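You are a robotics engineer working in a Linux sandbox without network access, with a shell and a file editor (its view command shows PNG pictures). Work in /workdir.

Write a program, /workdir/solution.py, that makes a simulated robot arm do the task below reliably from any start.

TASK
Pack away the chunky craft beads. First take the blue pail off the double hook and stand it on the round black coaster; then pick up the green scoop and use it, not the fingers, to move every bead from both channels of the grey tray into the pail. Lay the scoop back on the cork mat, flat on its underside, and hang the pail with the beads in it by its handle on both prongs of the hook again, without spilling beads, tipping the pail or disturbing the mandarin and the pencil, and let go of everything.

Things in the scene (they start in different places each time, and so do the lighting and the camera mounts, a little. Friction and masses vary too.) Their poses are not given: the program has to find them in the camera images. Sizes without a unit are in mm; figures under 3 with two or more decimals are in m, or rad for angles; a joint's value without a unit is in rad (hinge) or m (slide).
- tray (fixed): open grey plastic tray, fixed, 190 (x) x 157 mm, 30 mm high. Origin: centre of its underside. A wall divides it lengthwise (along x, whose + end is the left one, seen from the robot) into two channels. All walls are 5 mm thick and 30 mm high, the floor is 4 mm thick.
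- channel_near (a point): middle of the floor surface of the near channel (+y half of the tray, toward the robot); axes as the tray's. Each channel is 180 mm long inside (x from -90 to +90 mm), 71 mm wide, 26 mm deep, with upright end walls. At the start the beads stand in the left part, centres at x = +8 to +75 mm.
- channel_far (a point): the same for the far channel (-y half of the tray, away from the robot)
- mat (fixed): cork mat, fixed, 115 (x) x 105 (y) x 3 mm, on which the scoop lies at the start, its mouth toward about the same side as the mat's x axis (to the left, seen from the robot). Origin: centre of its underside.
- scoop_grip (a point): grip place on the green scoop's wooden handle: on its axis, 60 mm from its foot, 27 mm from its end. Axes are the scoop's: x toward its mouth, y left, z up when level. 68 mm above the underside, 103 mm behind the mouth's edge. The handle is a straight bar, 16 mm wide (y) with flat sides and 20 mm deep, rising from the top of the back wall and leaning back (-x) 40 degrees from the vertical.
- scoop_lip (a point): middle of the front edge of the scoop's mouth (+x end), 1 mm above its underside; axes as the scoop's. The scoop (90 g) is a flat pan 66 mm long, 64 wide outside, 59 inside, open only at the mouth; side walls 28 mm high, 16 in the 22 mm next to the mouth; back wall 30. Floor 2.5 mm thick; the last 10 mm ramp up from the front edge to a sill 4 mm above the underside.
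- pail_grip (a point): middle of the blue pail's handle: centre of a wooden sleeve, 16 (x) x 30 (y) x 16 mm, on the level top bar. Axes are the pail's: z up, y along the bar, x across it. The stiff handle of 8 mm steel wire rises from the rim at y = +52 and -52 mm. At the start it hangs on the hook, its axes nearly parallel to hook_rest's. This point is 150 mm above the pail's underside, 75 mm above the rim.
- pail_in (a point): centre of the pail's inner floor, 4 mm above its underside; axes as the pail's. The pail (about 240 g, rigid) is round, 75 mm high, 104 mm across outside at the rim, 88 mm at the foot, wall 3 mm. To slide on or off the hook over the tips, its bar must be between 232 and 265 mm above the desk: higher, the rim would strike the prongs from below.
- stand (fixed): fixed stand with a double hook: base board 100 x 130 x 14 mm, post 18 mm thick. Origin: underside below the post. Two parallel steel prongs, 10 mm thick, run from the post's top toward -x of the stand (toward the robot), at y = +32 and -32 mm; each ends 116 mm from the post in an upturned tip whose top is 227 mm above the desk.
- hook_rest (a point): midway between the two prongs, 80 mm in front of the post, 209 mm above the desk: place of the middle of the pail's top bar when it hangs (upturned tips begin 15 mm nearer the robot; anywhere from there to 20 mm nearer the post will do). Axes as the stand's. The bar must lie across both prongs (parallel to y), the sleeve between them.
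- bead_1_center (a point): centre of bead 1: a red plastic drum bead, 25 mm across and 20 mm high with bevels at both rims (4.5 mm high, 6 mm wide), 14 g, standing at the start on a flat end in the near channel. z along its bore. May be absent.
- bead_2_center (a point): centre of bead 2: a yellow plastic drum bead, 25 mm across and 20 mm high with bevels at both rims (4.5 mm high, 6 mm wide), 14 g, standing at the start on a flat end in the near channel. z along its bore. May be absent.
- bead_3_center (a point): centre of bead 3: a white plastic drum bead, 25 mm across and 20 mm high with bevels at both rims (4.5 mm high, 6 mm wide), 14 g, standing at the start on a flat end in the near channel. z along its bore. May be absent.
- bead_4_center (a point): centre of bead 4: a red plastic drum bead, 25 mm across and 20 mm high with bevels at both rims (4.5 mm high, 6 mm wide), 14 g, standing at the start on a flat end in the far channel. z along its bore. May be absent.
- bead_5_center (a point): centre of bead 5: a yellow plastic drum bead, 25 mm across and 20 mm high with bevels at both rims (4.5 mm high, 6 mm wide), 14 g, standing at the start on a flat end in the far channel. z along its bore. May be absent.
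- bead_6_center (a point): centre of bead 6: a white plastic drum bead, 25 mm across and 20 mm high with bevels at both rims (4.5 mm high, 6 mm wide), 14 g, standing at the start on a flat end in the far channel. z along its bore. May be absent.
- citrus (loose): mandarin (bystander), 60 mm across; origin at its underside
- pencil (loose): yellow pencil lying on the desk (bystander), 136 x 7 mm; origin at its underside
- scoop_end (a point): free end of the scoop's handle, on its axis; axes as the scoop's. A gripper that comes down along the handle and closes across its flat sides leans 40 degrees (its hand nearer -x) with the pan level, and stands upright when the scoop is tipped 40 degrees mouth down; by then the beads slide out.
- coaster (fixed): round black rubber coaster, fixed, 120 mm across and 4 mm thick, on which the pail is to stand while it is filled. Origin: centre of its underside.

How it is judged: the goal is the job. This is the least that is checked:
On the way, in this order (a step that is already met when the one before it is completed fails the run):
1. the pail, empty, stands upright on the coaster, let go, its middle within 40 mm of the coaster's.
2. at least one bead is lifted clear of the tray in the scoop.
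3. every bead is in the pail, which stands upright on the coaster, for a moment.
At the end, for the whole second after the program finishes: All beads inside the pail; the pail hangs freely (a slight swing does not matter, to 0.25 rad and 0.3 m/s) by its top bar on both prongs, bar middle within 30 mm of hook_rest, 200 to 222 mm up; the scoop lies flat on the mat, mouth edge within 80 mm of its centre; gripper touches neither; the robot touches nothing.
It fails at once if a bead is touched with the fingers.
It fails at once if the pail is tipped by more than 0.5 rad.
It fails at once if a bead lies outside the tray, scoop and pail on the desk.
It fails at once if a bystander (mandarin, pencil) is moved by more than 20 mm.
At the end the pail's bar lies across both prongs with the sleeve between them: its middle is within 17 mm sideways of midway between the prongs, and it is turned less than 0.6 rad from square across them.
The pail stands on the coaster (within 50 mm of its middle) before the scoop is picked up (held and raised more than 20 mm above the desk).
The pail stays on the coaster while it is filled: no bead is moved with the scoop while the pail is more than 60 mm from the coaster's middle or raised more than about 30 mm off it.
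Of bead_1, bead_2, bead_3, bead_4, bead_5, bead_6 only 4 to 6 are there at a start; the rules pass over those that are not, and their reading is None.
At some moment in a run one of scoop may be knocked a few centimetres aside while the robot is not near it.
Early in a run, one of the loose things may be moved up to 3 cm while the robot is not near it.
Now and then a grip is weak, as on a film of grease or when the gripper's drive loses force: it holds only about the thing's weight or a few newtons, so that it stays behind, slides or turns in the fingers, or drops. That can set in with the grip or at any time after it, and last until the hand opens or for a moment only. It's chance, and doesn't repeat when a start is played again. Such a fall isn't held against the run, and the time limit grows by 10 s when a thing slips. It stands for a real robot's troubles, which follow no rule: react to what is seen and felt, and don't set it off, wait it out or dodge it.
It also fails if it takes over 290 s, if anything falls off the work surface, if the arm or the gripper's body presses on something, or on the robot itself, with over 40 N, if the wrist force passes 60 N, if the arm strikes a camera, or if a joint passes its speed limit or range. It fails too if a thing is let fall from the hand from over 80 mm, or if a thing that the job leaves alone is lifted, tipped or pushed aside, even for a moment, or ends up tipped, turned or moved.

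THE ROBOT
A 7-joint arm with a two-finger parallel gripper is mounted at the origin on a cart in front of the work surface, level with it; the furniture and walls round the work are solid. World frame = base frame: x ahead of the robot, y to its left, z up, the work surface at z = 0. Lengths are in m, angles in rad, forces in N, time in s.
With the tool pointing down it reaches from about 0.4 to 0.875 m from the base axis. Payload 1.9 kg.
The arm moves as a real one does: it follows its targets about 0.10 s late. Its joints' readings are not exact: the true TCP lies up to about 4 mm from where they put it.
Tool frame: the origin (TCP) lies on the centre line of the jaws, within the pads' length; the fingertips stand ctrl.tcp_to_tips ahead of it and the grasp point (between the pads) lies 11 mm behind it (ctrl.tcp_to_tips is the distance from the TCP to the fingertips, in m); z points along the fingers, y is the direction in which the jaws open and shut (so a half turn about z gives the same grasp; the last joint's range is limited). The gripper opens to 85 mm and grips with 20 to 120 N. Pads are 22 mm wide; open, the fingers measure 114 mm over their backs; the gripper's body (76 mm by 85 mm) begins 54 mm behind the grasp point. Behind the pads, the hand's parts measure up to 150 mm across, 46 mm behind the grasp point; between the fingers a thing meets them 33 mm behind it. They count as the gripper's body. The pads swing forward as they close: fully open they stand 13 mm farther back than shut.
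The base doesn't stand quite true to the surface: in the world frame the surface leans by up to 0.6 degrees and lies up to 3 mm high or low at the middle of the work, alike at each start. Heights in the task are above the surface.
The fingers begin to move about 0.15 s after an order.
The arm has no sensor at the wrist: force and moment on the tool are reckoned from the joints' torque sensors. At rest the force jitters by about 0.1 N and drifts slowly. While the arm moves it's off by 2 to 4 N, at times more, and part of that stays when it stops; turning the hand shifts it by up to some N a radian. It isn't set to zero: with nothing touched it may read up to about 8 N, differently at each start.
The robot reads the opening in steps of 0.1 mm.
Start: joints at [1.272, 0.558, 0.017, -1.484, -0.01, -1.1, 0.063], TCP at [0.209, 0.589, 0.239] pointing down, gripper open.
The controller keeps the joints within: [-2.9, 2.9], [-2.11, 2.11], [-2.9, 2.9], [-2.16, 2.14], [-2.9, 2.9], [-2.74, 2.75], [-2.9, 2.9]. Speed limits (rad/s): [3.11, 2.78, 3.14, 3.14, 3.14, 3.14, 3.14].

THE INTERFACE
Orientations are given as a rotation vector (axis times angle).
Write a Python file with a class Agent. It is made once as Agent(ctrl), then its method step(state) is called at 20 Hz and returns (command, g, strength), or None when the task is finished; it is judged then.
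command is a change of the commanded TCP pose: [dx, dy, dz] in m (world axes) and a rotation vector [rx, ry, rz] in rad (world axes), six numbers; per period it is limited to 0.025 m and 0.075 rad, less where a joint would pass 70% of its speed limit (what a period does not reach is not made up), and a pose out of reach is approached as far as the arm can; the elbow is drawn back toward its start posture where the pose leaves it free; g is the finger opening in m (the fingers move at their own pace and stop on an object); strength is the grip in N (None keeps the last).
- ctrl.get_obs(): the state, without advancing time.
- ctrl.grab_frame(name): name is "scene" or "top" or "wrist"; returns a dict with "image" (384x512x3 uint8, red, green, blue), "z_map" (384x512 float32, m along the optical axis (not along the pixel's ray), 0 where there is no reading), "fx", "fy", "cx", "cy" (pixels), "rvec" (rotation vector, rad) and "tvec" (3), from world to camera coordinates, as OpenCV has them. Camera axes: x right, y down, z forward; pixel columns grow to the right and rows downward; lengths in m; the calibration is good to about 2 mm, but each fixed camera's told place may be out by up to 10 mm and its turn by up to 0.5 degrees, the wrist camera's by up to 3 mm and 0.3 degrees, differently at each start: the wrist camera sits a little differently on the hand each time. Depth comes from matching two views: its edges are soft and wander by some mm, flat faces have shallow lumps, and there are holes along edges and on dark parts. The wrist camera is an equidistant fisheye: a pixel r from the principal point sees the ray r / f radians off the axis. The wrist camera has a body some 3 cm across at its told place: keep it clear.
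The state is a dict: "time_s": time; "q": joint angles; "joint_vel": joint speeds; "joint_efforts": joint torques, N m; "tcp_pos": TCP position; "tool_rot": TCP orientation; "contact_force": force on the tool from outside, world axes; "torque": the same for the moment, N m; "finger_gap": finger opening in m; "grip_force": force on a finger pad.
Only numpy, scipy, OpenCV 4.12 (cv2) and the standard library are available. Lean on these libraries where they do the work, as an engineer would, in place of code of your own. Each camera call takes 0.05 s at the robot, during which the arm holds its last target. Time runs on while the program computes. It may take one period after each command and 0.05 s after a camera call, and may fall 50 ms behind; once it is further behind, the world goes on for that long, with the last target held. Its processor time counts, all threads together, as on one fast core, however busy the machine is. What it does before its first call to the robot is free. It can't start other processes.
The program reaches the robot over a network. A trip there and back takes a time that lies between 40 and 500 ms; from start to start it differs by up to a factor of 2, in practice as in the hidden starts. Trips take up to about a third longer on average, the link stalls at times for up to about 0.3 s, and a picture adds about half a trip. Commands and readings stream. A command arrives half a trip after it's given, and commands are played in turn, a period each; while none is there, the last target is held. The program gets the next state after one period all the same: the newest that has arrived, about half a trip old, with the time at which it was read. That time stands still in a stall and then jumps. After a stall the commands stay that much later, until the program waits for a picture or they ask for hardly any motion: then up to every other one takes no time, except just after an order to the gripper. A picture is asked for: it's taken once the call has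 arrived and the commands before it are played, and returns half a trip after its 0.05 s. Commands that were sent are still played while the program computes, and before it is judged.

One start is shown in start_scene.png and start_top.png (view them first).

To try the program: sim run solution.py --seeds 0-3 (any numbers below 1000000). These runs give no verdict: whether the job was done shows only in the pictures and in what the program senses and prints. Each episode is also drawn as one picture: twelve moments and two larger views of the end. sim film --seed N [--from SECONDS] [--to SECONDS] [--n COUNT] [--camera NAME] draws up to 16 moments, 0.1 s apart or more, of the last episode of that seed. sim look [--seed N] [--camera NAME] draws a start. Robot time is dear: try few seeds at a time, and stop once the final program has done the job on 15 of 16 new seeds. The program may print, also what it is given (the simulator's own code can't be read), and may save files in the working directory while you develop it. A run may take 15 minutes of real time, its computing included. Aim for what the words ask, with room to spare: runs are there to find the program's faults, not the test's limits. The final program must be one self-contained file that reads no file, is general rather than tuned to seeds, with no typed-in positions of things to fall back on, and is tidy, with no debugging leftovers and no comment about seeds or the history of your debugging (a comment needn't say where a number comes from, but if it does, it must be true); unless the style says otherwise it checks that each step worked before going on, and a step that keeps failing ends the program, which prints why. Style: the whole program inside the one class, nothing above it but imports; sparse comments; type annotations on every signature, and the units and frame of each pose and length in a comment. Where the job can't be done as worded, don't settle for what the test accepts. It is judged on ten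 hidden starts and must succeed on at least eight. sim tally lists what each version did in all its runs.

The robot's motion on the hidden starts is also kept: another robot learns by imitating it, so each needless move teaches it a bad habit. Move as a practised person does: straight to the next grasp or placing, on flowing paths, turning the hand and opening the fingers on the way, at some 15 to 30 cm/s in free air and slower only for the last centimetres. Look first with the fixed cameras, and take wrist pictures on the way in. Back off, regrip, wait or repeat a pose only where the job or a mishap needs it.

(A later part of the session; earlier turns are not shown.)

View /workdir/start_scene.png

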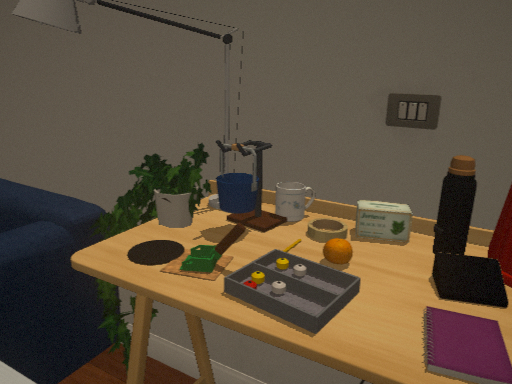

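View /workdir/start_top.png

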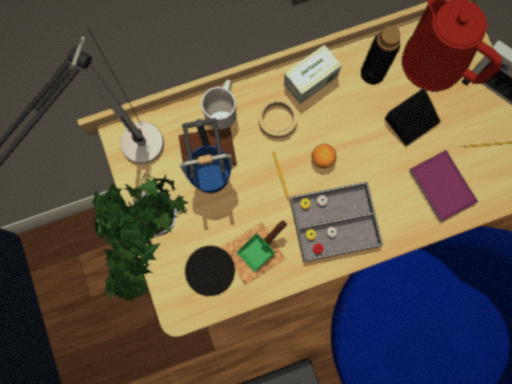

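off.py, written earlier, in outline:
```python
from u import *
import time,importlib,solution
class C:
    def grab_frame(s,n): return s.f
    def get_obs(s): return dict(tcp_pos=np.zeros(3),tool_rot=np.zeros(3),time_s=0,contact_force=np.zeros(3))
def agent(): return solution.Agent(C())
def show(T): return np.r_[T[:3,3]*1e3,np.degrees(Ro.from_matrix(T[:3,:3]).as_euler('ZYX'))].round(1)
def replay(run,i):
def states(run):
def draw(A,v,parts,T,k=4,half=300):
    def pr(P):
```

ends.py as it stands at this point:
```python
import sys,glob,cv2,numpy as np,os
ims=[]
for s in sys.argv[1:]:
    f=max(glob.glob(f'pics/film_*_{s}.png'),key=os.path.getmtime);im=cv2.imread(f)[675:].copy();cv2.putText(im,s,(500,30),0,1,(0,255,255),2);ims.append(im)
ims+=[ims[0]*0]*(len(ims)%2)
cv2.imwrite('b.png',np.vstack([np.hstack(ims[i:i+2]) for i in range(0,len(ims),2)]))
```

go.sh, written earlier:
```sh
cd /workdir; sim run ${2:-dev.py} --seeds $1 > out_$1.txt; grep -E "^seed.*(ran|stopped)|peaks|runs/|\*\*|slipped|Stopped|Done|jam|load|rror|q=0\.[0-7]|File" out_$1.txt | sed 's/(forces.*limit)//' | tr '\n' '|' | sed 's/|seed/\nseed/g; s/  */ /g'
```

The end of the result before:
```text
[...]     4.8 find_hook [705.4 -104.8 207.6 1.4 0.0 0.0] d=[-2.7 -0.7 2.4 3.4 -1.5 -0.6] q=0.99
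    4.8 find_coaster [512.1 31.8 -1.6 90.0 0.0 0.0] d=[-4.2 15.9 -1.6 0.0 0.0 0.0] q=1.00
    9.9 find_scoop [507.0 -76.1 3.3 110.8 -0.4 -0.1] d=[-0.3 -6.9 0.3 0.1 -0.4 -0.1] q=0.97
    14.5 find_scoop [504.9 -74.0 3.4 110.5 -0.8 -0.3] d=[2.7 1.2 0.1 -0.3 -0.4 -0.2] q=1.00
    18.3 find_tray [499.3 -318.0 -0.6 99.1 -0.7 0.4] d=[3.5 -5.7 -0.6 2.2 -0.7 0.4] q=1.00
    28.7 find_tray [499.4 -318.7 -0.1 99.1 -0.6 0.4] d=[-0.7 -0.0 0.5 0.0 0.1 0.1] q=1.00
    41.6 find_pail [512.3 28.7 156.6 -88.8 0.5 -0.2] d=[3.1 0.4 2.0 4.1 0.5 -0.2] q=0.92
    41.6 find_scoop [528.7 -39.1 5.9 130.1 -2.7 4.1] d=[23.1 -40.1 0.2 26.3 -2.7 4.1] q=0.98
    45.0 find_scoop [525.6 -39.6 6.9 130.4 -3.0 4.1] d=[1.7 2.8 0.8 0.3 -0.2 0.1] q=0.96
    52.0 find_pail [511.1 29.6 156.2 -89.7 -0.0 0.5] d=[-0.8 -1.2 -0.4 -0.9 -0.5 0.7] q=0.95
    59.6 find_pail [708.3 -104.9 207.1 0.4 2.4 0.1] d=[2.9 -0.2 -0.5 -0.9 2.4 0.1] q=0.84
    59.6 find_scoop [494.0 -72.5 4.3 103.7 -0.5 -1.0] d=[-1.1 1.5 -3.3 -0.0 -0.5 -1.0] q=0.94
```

```bash
cd /workdir && cat > t23.py <<'EOF'
from off import *
import glob
n=len(glob.glob('runs/038/[0-9]*.pkl'));A,v=replay('038',n-1);A.clutter=np.empty((0,3));stand=A.pose((.511,.03,.155),-np.pi/2)
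rng=np.random.default_rng(1);R=[]
for k in range(300):
    hang=k%2;A.hook=A.pose((rng.uniform(.695,.72),rng.uniform(-.11,-.065),.207),rng.uniform(-.2,.2));A.pail=A.hook if hang else stand
    a=rng.uniform(-np.pi,np.pi);yaw=np.radians(rng.uniform(60,145))
    A.scoop=A.pose((rng.uniform(.48,.54)+.065*np.cos(a),-.1+.065*np.sin(a),.003),yaw)@A.pose((.033,0,0))
    if A.apart(A.scoop,stand)<.06: continue
    A.target=A.shifted(A.pail@A.pail_grasp,(0,0,.092));A.departure=[];t=time.process_time();g=A.choose_grasp()
    if g is None: print('none',hang,show(A.scoop));continue
    legs=A.clear_trip(A.scoop@g@A.pose((0,0,-.085)));t=time.process_time()-t;P=A.obstacles()
    R.append([hang,A.angle_between(g,A.scoop_grasp),A.clearance([A.scoop@g@A.pose((0,0,-b)) for b in np.arange(0,.09,.01)],P)*1e3,A.clearance(A.plan(legs),P)*1e3,t])
R=np.array(R)
for h in (0,1): r=R[R[:,0]==h];print(h,len(r),'turned',(r[:,1]>.05).sum(),'max turn',r[:,1].max().round(2),'room',np.sort(r[:,2])[:5].round(),'trip',np.sort(r[:,3])[:5].round(),r[:,4].max())
EOF
python3 t23.py
```

```text
0 125 turned 15 max turn 1.57 room [20. 21. 23. 23. 24.] trip [18. 20. 21. 22. 22.] 0.021520709999999887
1 121 turned 24 max turn 3.14 room [ 3. 21. 21. 21. 21.] trip [19. 21. 21. 22. 23.] 0.10241188299999981
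```

```bash
cd /workdir && awk 'length>100' solution.py; md5sum solution.py; sh go.sh 900-903 solution.py; rm b.png; python3 ends.py 900 901 902 903
```

View /workdir/b.png

```text
06ec558a49f5c165a1b22617e20e3065  solution.py
seed 900: ran (49.69 s, 1.27 s of it while the program computed)| peaks : {'wrist_N': 8.27, 'joint_speed': 0.53}| Done.
seed 901: ran (75.1 s, 2.09 s of it while the program computed)| peaks : {'wrist_N': 47.79, 'joint_speed': 0.59}| The scoop slipped or met something.| The scoop slipped or met something.| Done.
seed 902: ran (48.88 s, 1.29 s of it while the program computed)| peaks : {'wrist_N': 6.8, 'joint_speed': 0.52}| Done.
seed 903: ran (71.5 s, 1.98 s of it while the program computed)| peaks : {'wrist_N': 36.69, 'joint_speed': 0.62}| The scoop slipped or met something.| The scoop slipped or met something.| The scoop slipped or met something.| The scoop slipped or met something.| Done.|
```

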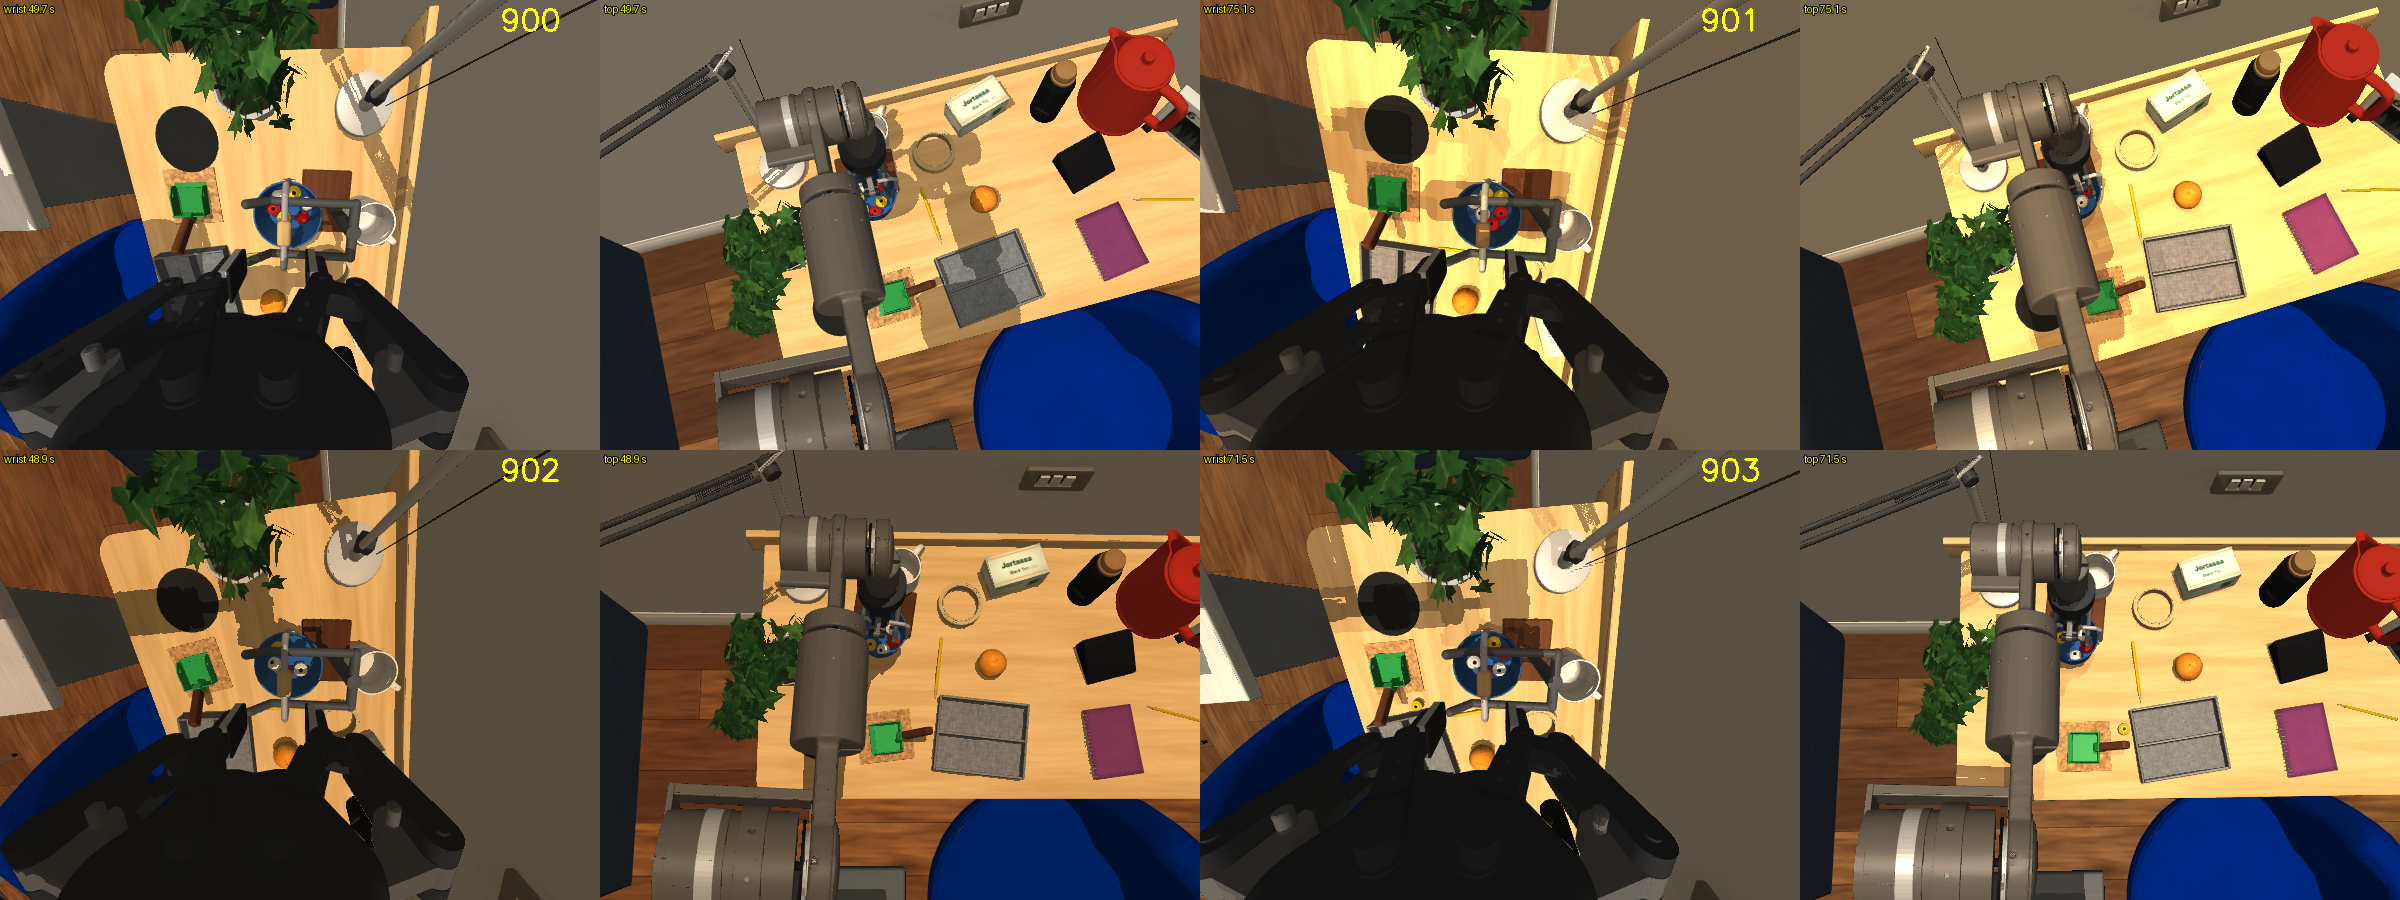

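```bash
cd /workdir && sim film --seed 903 --from 15 --to 52 --n 16 --camera wrist; sim film --seed 901 --from 15 --to 55 --n 16 --camera wrist; python3 -c "
import cv2,glob,os,numpy as np
f=sorted(glob.glob('pics/part_*'),key=os.path.getmtime)[-2:];print(f);cv2.imwrite('b.png',np.hstack([cv2.imread(x) for x in f[:2]]))"
```

View /workdir/b.png

```text
picture: /workdir/pics/part_12_903.png
picture: /workdir/pics/part_13_901.png
['pics/part_12_903.png', 'pics/part_13_901.png']
```

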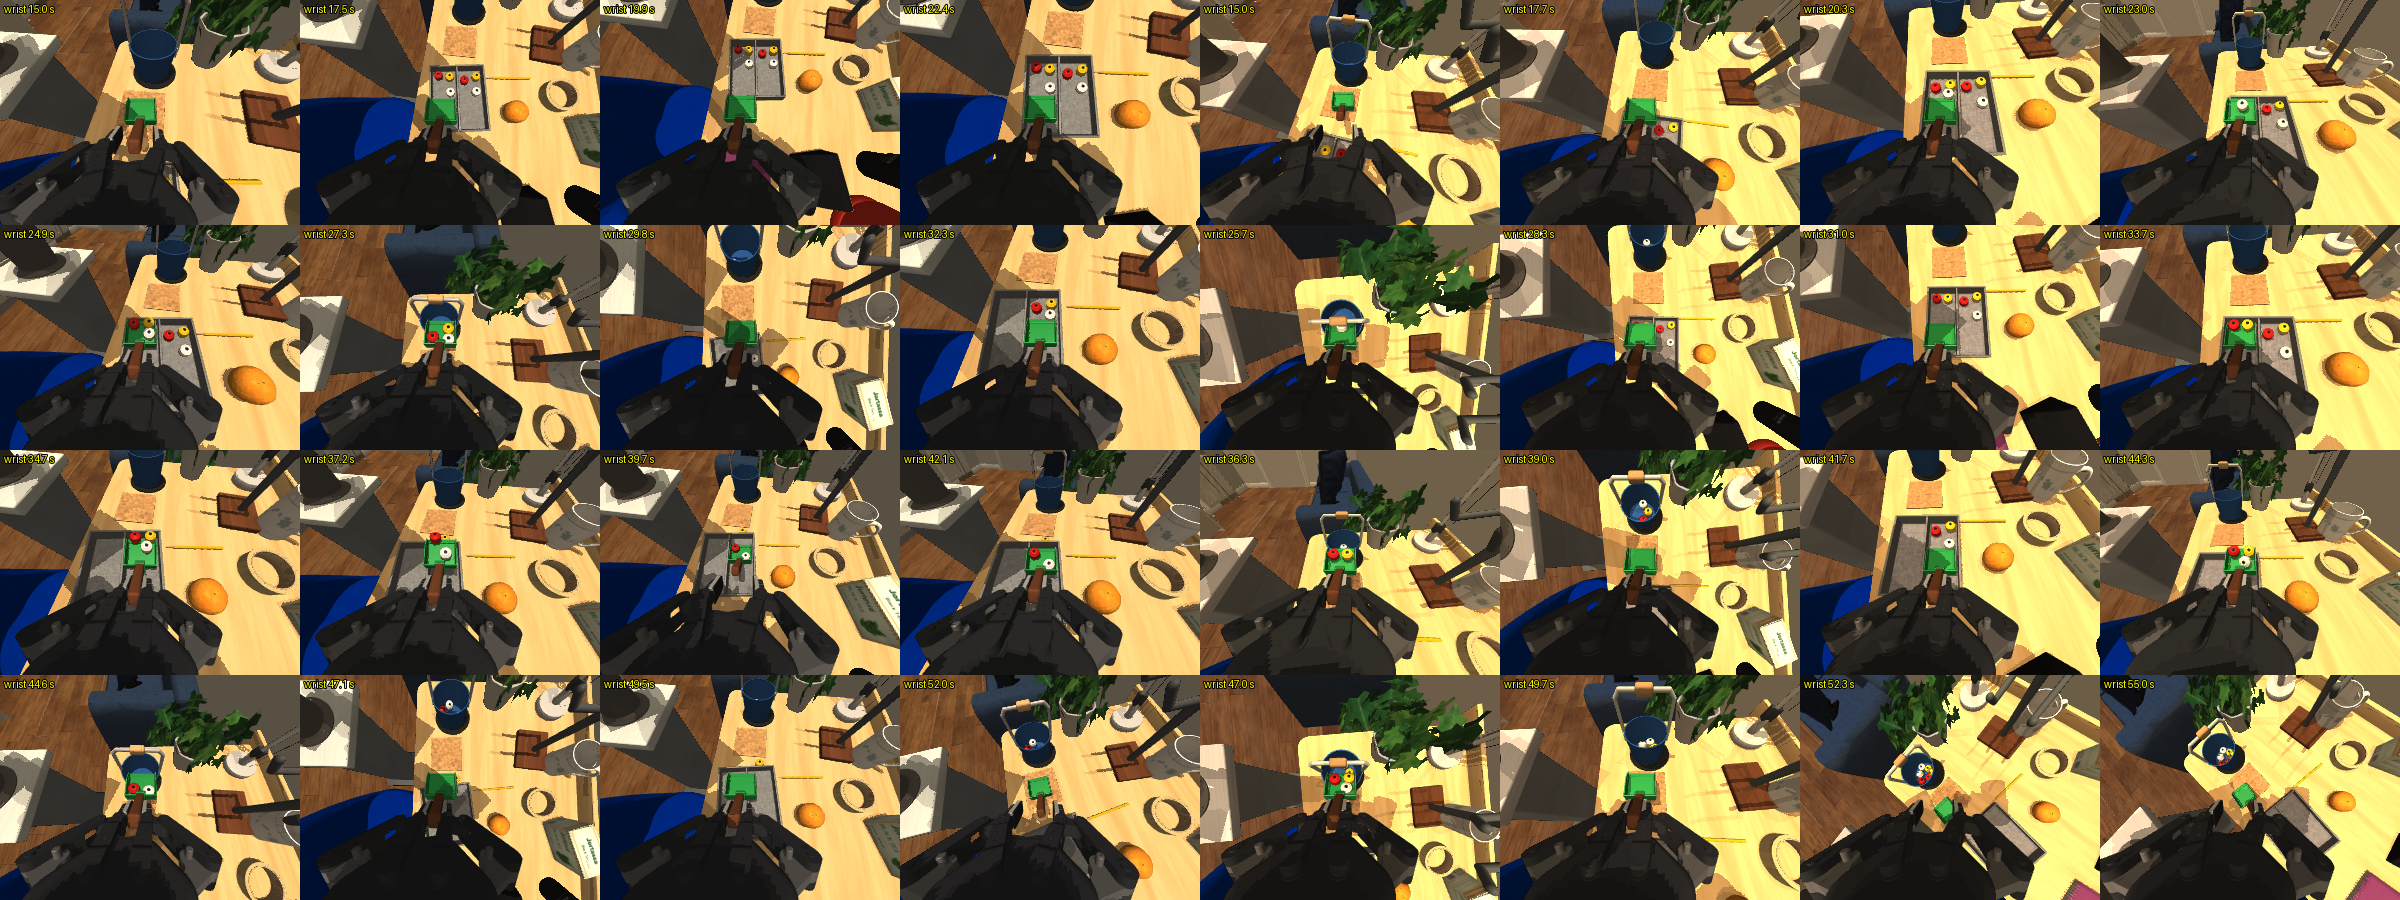

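```bash
cd /workdir && sim film --seed 903 --from 34.4 --to 38.2 --n 16 --camera scene; sim film --seed 903 --from 34.4 --to 38.2 --n 16 --camera wrist; sim film --seed 901 --from 19.8 --to 23.2 --n 16 --camera wrist; sim film --seed 901 --from 49 --to 60 --n 16 --camera scene; python3 -c "
import cv2,glob,os,numpy as np
f=sorted(glob.glob('pics/part_*'),key=os.path.getmtime)[-4:];print(f);cv2.imwrite('b.png',np.hstack([cv2.imread(x) for x in f[:2]]));cv2.imwrite('a.png',np.hstack([cv2.imread(x) for x in f[2:]]))"
```

View /workdir/b.png

View /workdir/a.png

```text
picture: /workdir/pics/part_14_903.png
picture: /workdir/pics/part_15_903.png
picture: /workdir/pics/part_16_901.png
picture: /workdir/pics/part_17_901.png
['pics/part_14_903.png', 'pics/part_15_903.png', 'pics/part_16_901.png', 'pics/part_17_901.png']
```

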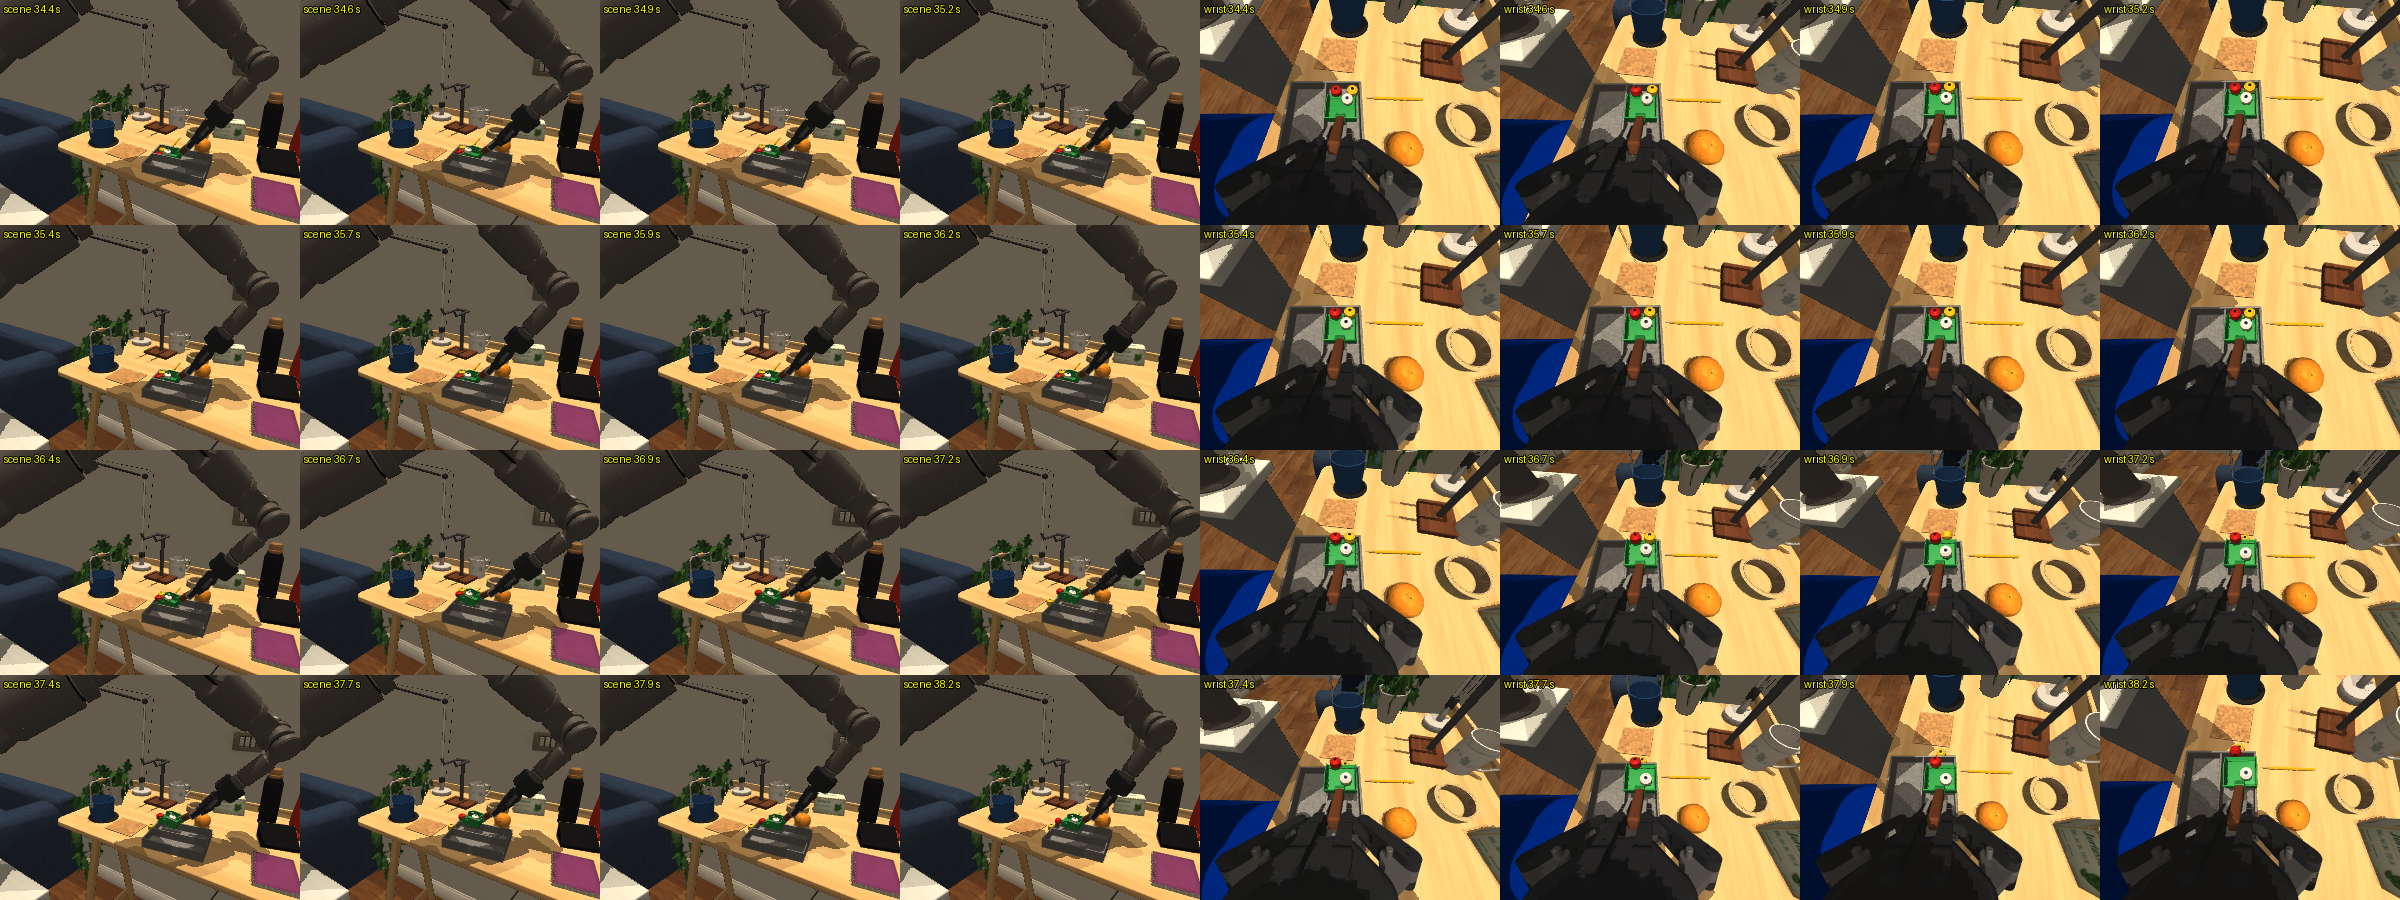

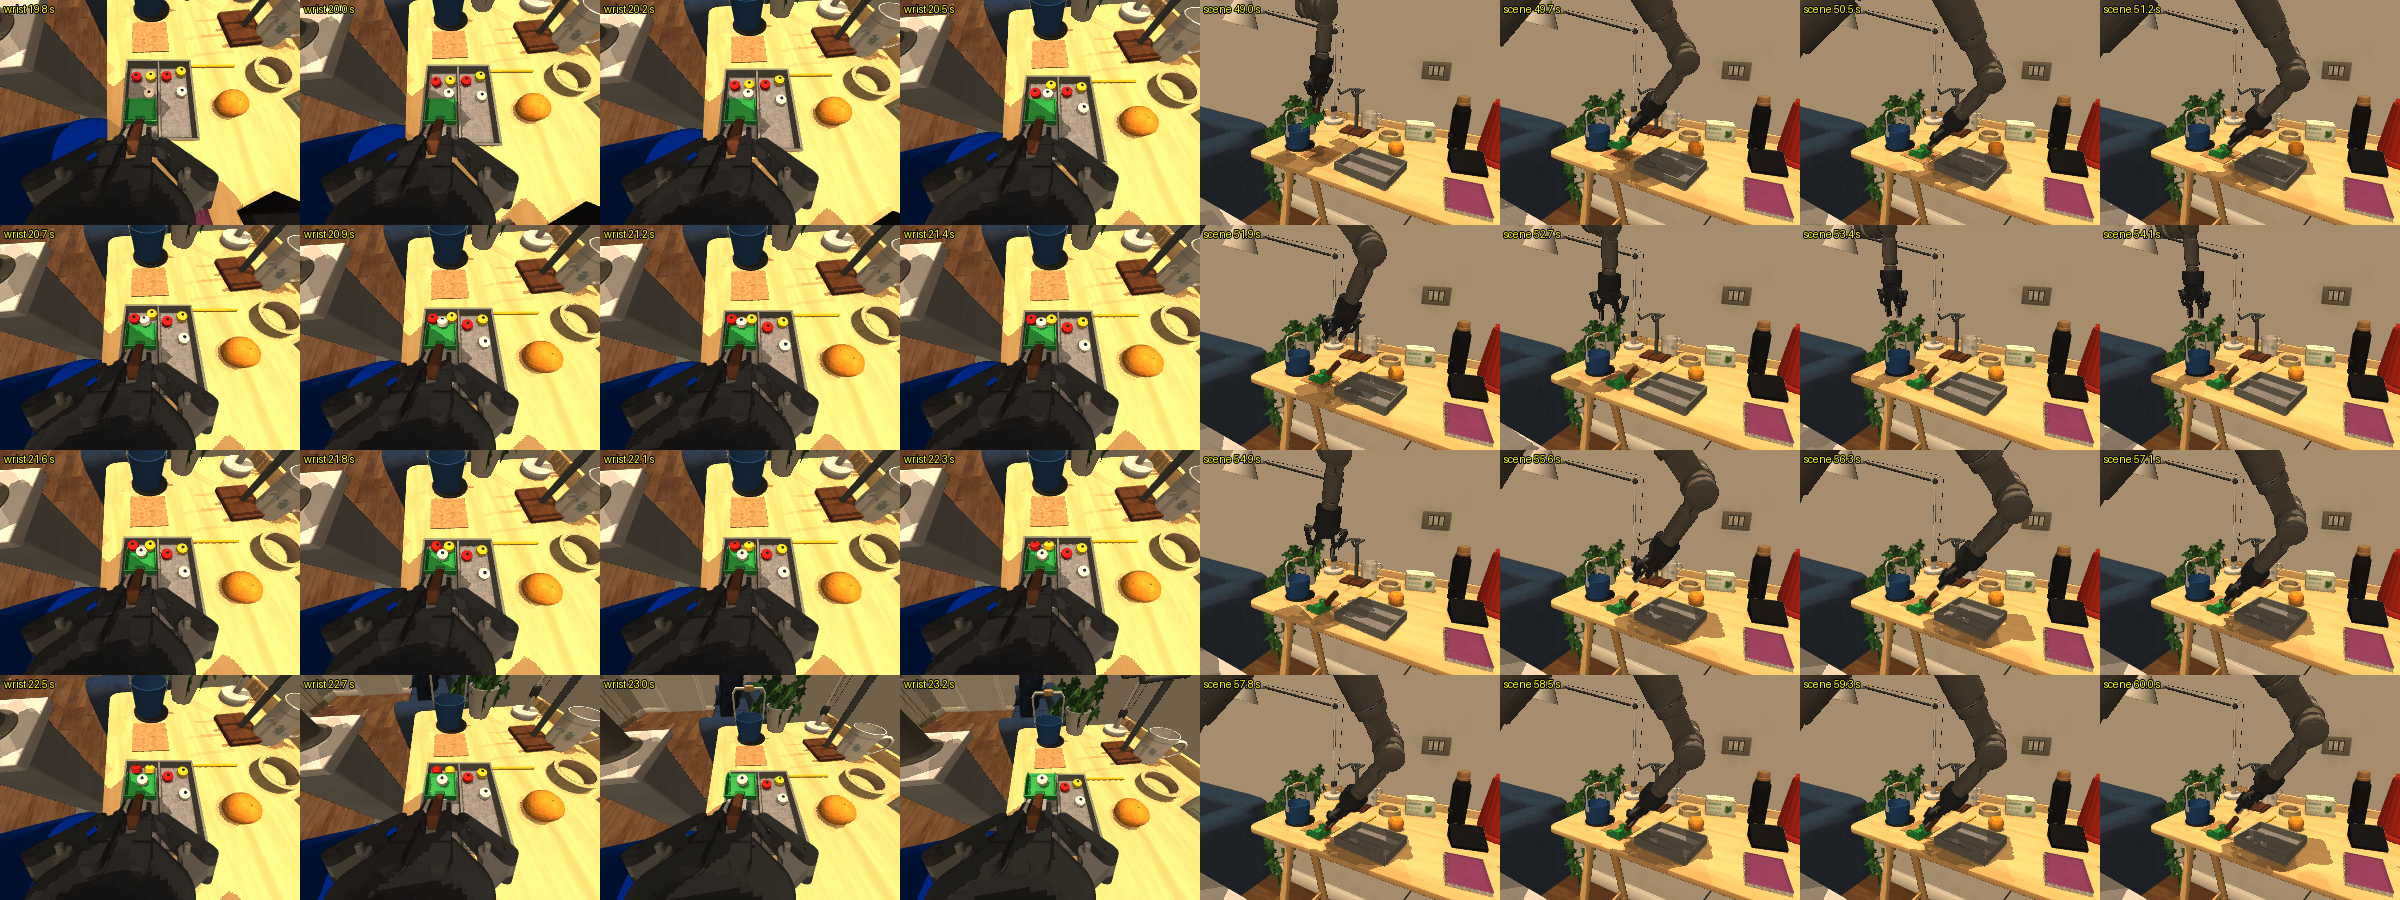

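```bash
cd /workdir && sh go.sh 903; echo; grep -E "tray|beads" out_903.txt; sh go.sh 901; echo; grep -E "tray|beads" out_901.txt
```

```text
seed 903: ran (56.99 s, 1.45 s of it while the program computed)| peaks : {'wrist_N': 5.6, 'joint_speed': 0.61}| /workdir/runs/039| 17.2 held True load 0 [470.5 -331.7 53.0 96.6 12.4 -0.0] d=[-1.3 -0.1 0.8 0.0 -0.3 0.1] q=1.00| 21.4 held True load 3 [457.6 -232.3 52.7 99.1 -11.7 0.2] d=[-1.1 -0.1 -0.5 0.0 0.9 0.1] q=1.00| 24.4 held True load 0 [515.5 15.4 75.9 88.2 50.8 -1.0] d=[0.0 -0.0 0.0 -0.0 0.0 0.0] q=1.00| 26.6 held True load 0 [542.5 -313.0 44.3 99.0 10.6 1.4] d=[1.1 0.3 0.5 0.1 -0.8 0.0] q=1.00| 30.9 held True load 3 [532.9 -220.8 53.1 99.0 -12.3 0.2] d=[-1.0 -0.1 0.0 -0.0 0.3 0.0] q=1.00| 33.8 held True load 0 [516.9 14.5 76.4 88.0 50.5 -1.0] d=[0.0 0.0 0.0 -0.0 0.0 -0.0] q=1.00| Done.|
    17.2 find_tray [508.5 -311.4 0.1 98.9 -0.7 0.4] d=[0.4 -3.7 0.1 2.0 -0.7 0.4] q=0.99
    beads 6 [[0.017, 0.022], [0.071, 0.055], [0.066, 0.022], [0.053, -0.022], [0.017, -0.052], [0.064, -0.056]]
    26.6 find_tray [508.6 -311.8 0.4 98.9 -0.7 0.5] d=[-0.4 -0.0 0.3 0.0 -0.0 0.1] q=1.00
    beads 3 [[0.063, -0.057], [0.053, -0.022], [0.017, -0.053]]
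seed 901: ran (59.56 s, 1.78 s of it while the program computed)| peaks : {'wrist_N': 17.89, 'joint_speed': 0.58}| /workdir/runs/040| 18.3 held True load 0 [468.7 -315.2 49.5 83.0 12.8 0.0] d=[-1.1 -0.1 0.4 -0.0 0.3 0.0] q=1.00| 22.6 held True load 3 [483.2 -210.4 52.8 83.9 -11.7 0.0] d=[-1.2 0.1 -0.8 0.0 1.0 0.0] q=1.00| 25.6 held True load 2 [526.0 20.3 69.7 86.7 50.8 -0.1] d=[-0.0 0.0 0.0 -0.0 0.0 0.0] q=1.00| 26.0 held True load 0 [527.4 10.1 69.8 86.5 51.9 0.0] d=[0.0 0.0 0.0 0.0 0.0 -0.0] q=1.00| 28.5 held True load 0 [548.4 -315.8 47.3 83.5 10.4 0.4] d=[1.4 0.2 1.2 -0.0 -1.5 -0.0] q=1.00| 32.8 held True load 3 [558.6 -219.6 53.0 83.9 -11.7 -0.0] d=[-1.1 0.1 -0.5 0.1 0.9 -0.0] q=1.00| 36.0 held True load 0 [528.2 13.0 69.8 86.2 50.9 -0.1] d=[-0.0 -0.0 0.0 0.0 0.0 0.0] q=1.00| Done.|
    18.3 find_tray [511.3 -301.2 -2.2 83.6 -0.5 0.4] d=[4.1 -2.6 -2.2 0.5 -0.5 0.4] q=1.00
    beads 6 [[0.057, 0.019], [0.015, -0.053], [0.057, -0.019], [0.071, -0.056], [0.011, 0.023], [0.054, 0.054]]
    28.5 find_tray [511.1 -302.1 -2.0 83.5 -0.5 0.4] d=[-0.9 0.1 0.2 -0.1 0.1 -0.0] q=1.00
    beads 3 [[0.072, -0.056], [0.057, -0.02], [0.016, -0.054]]
```

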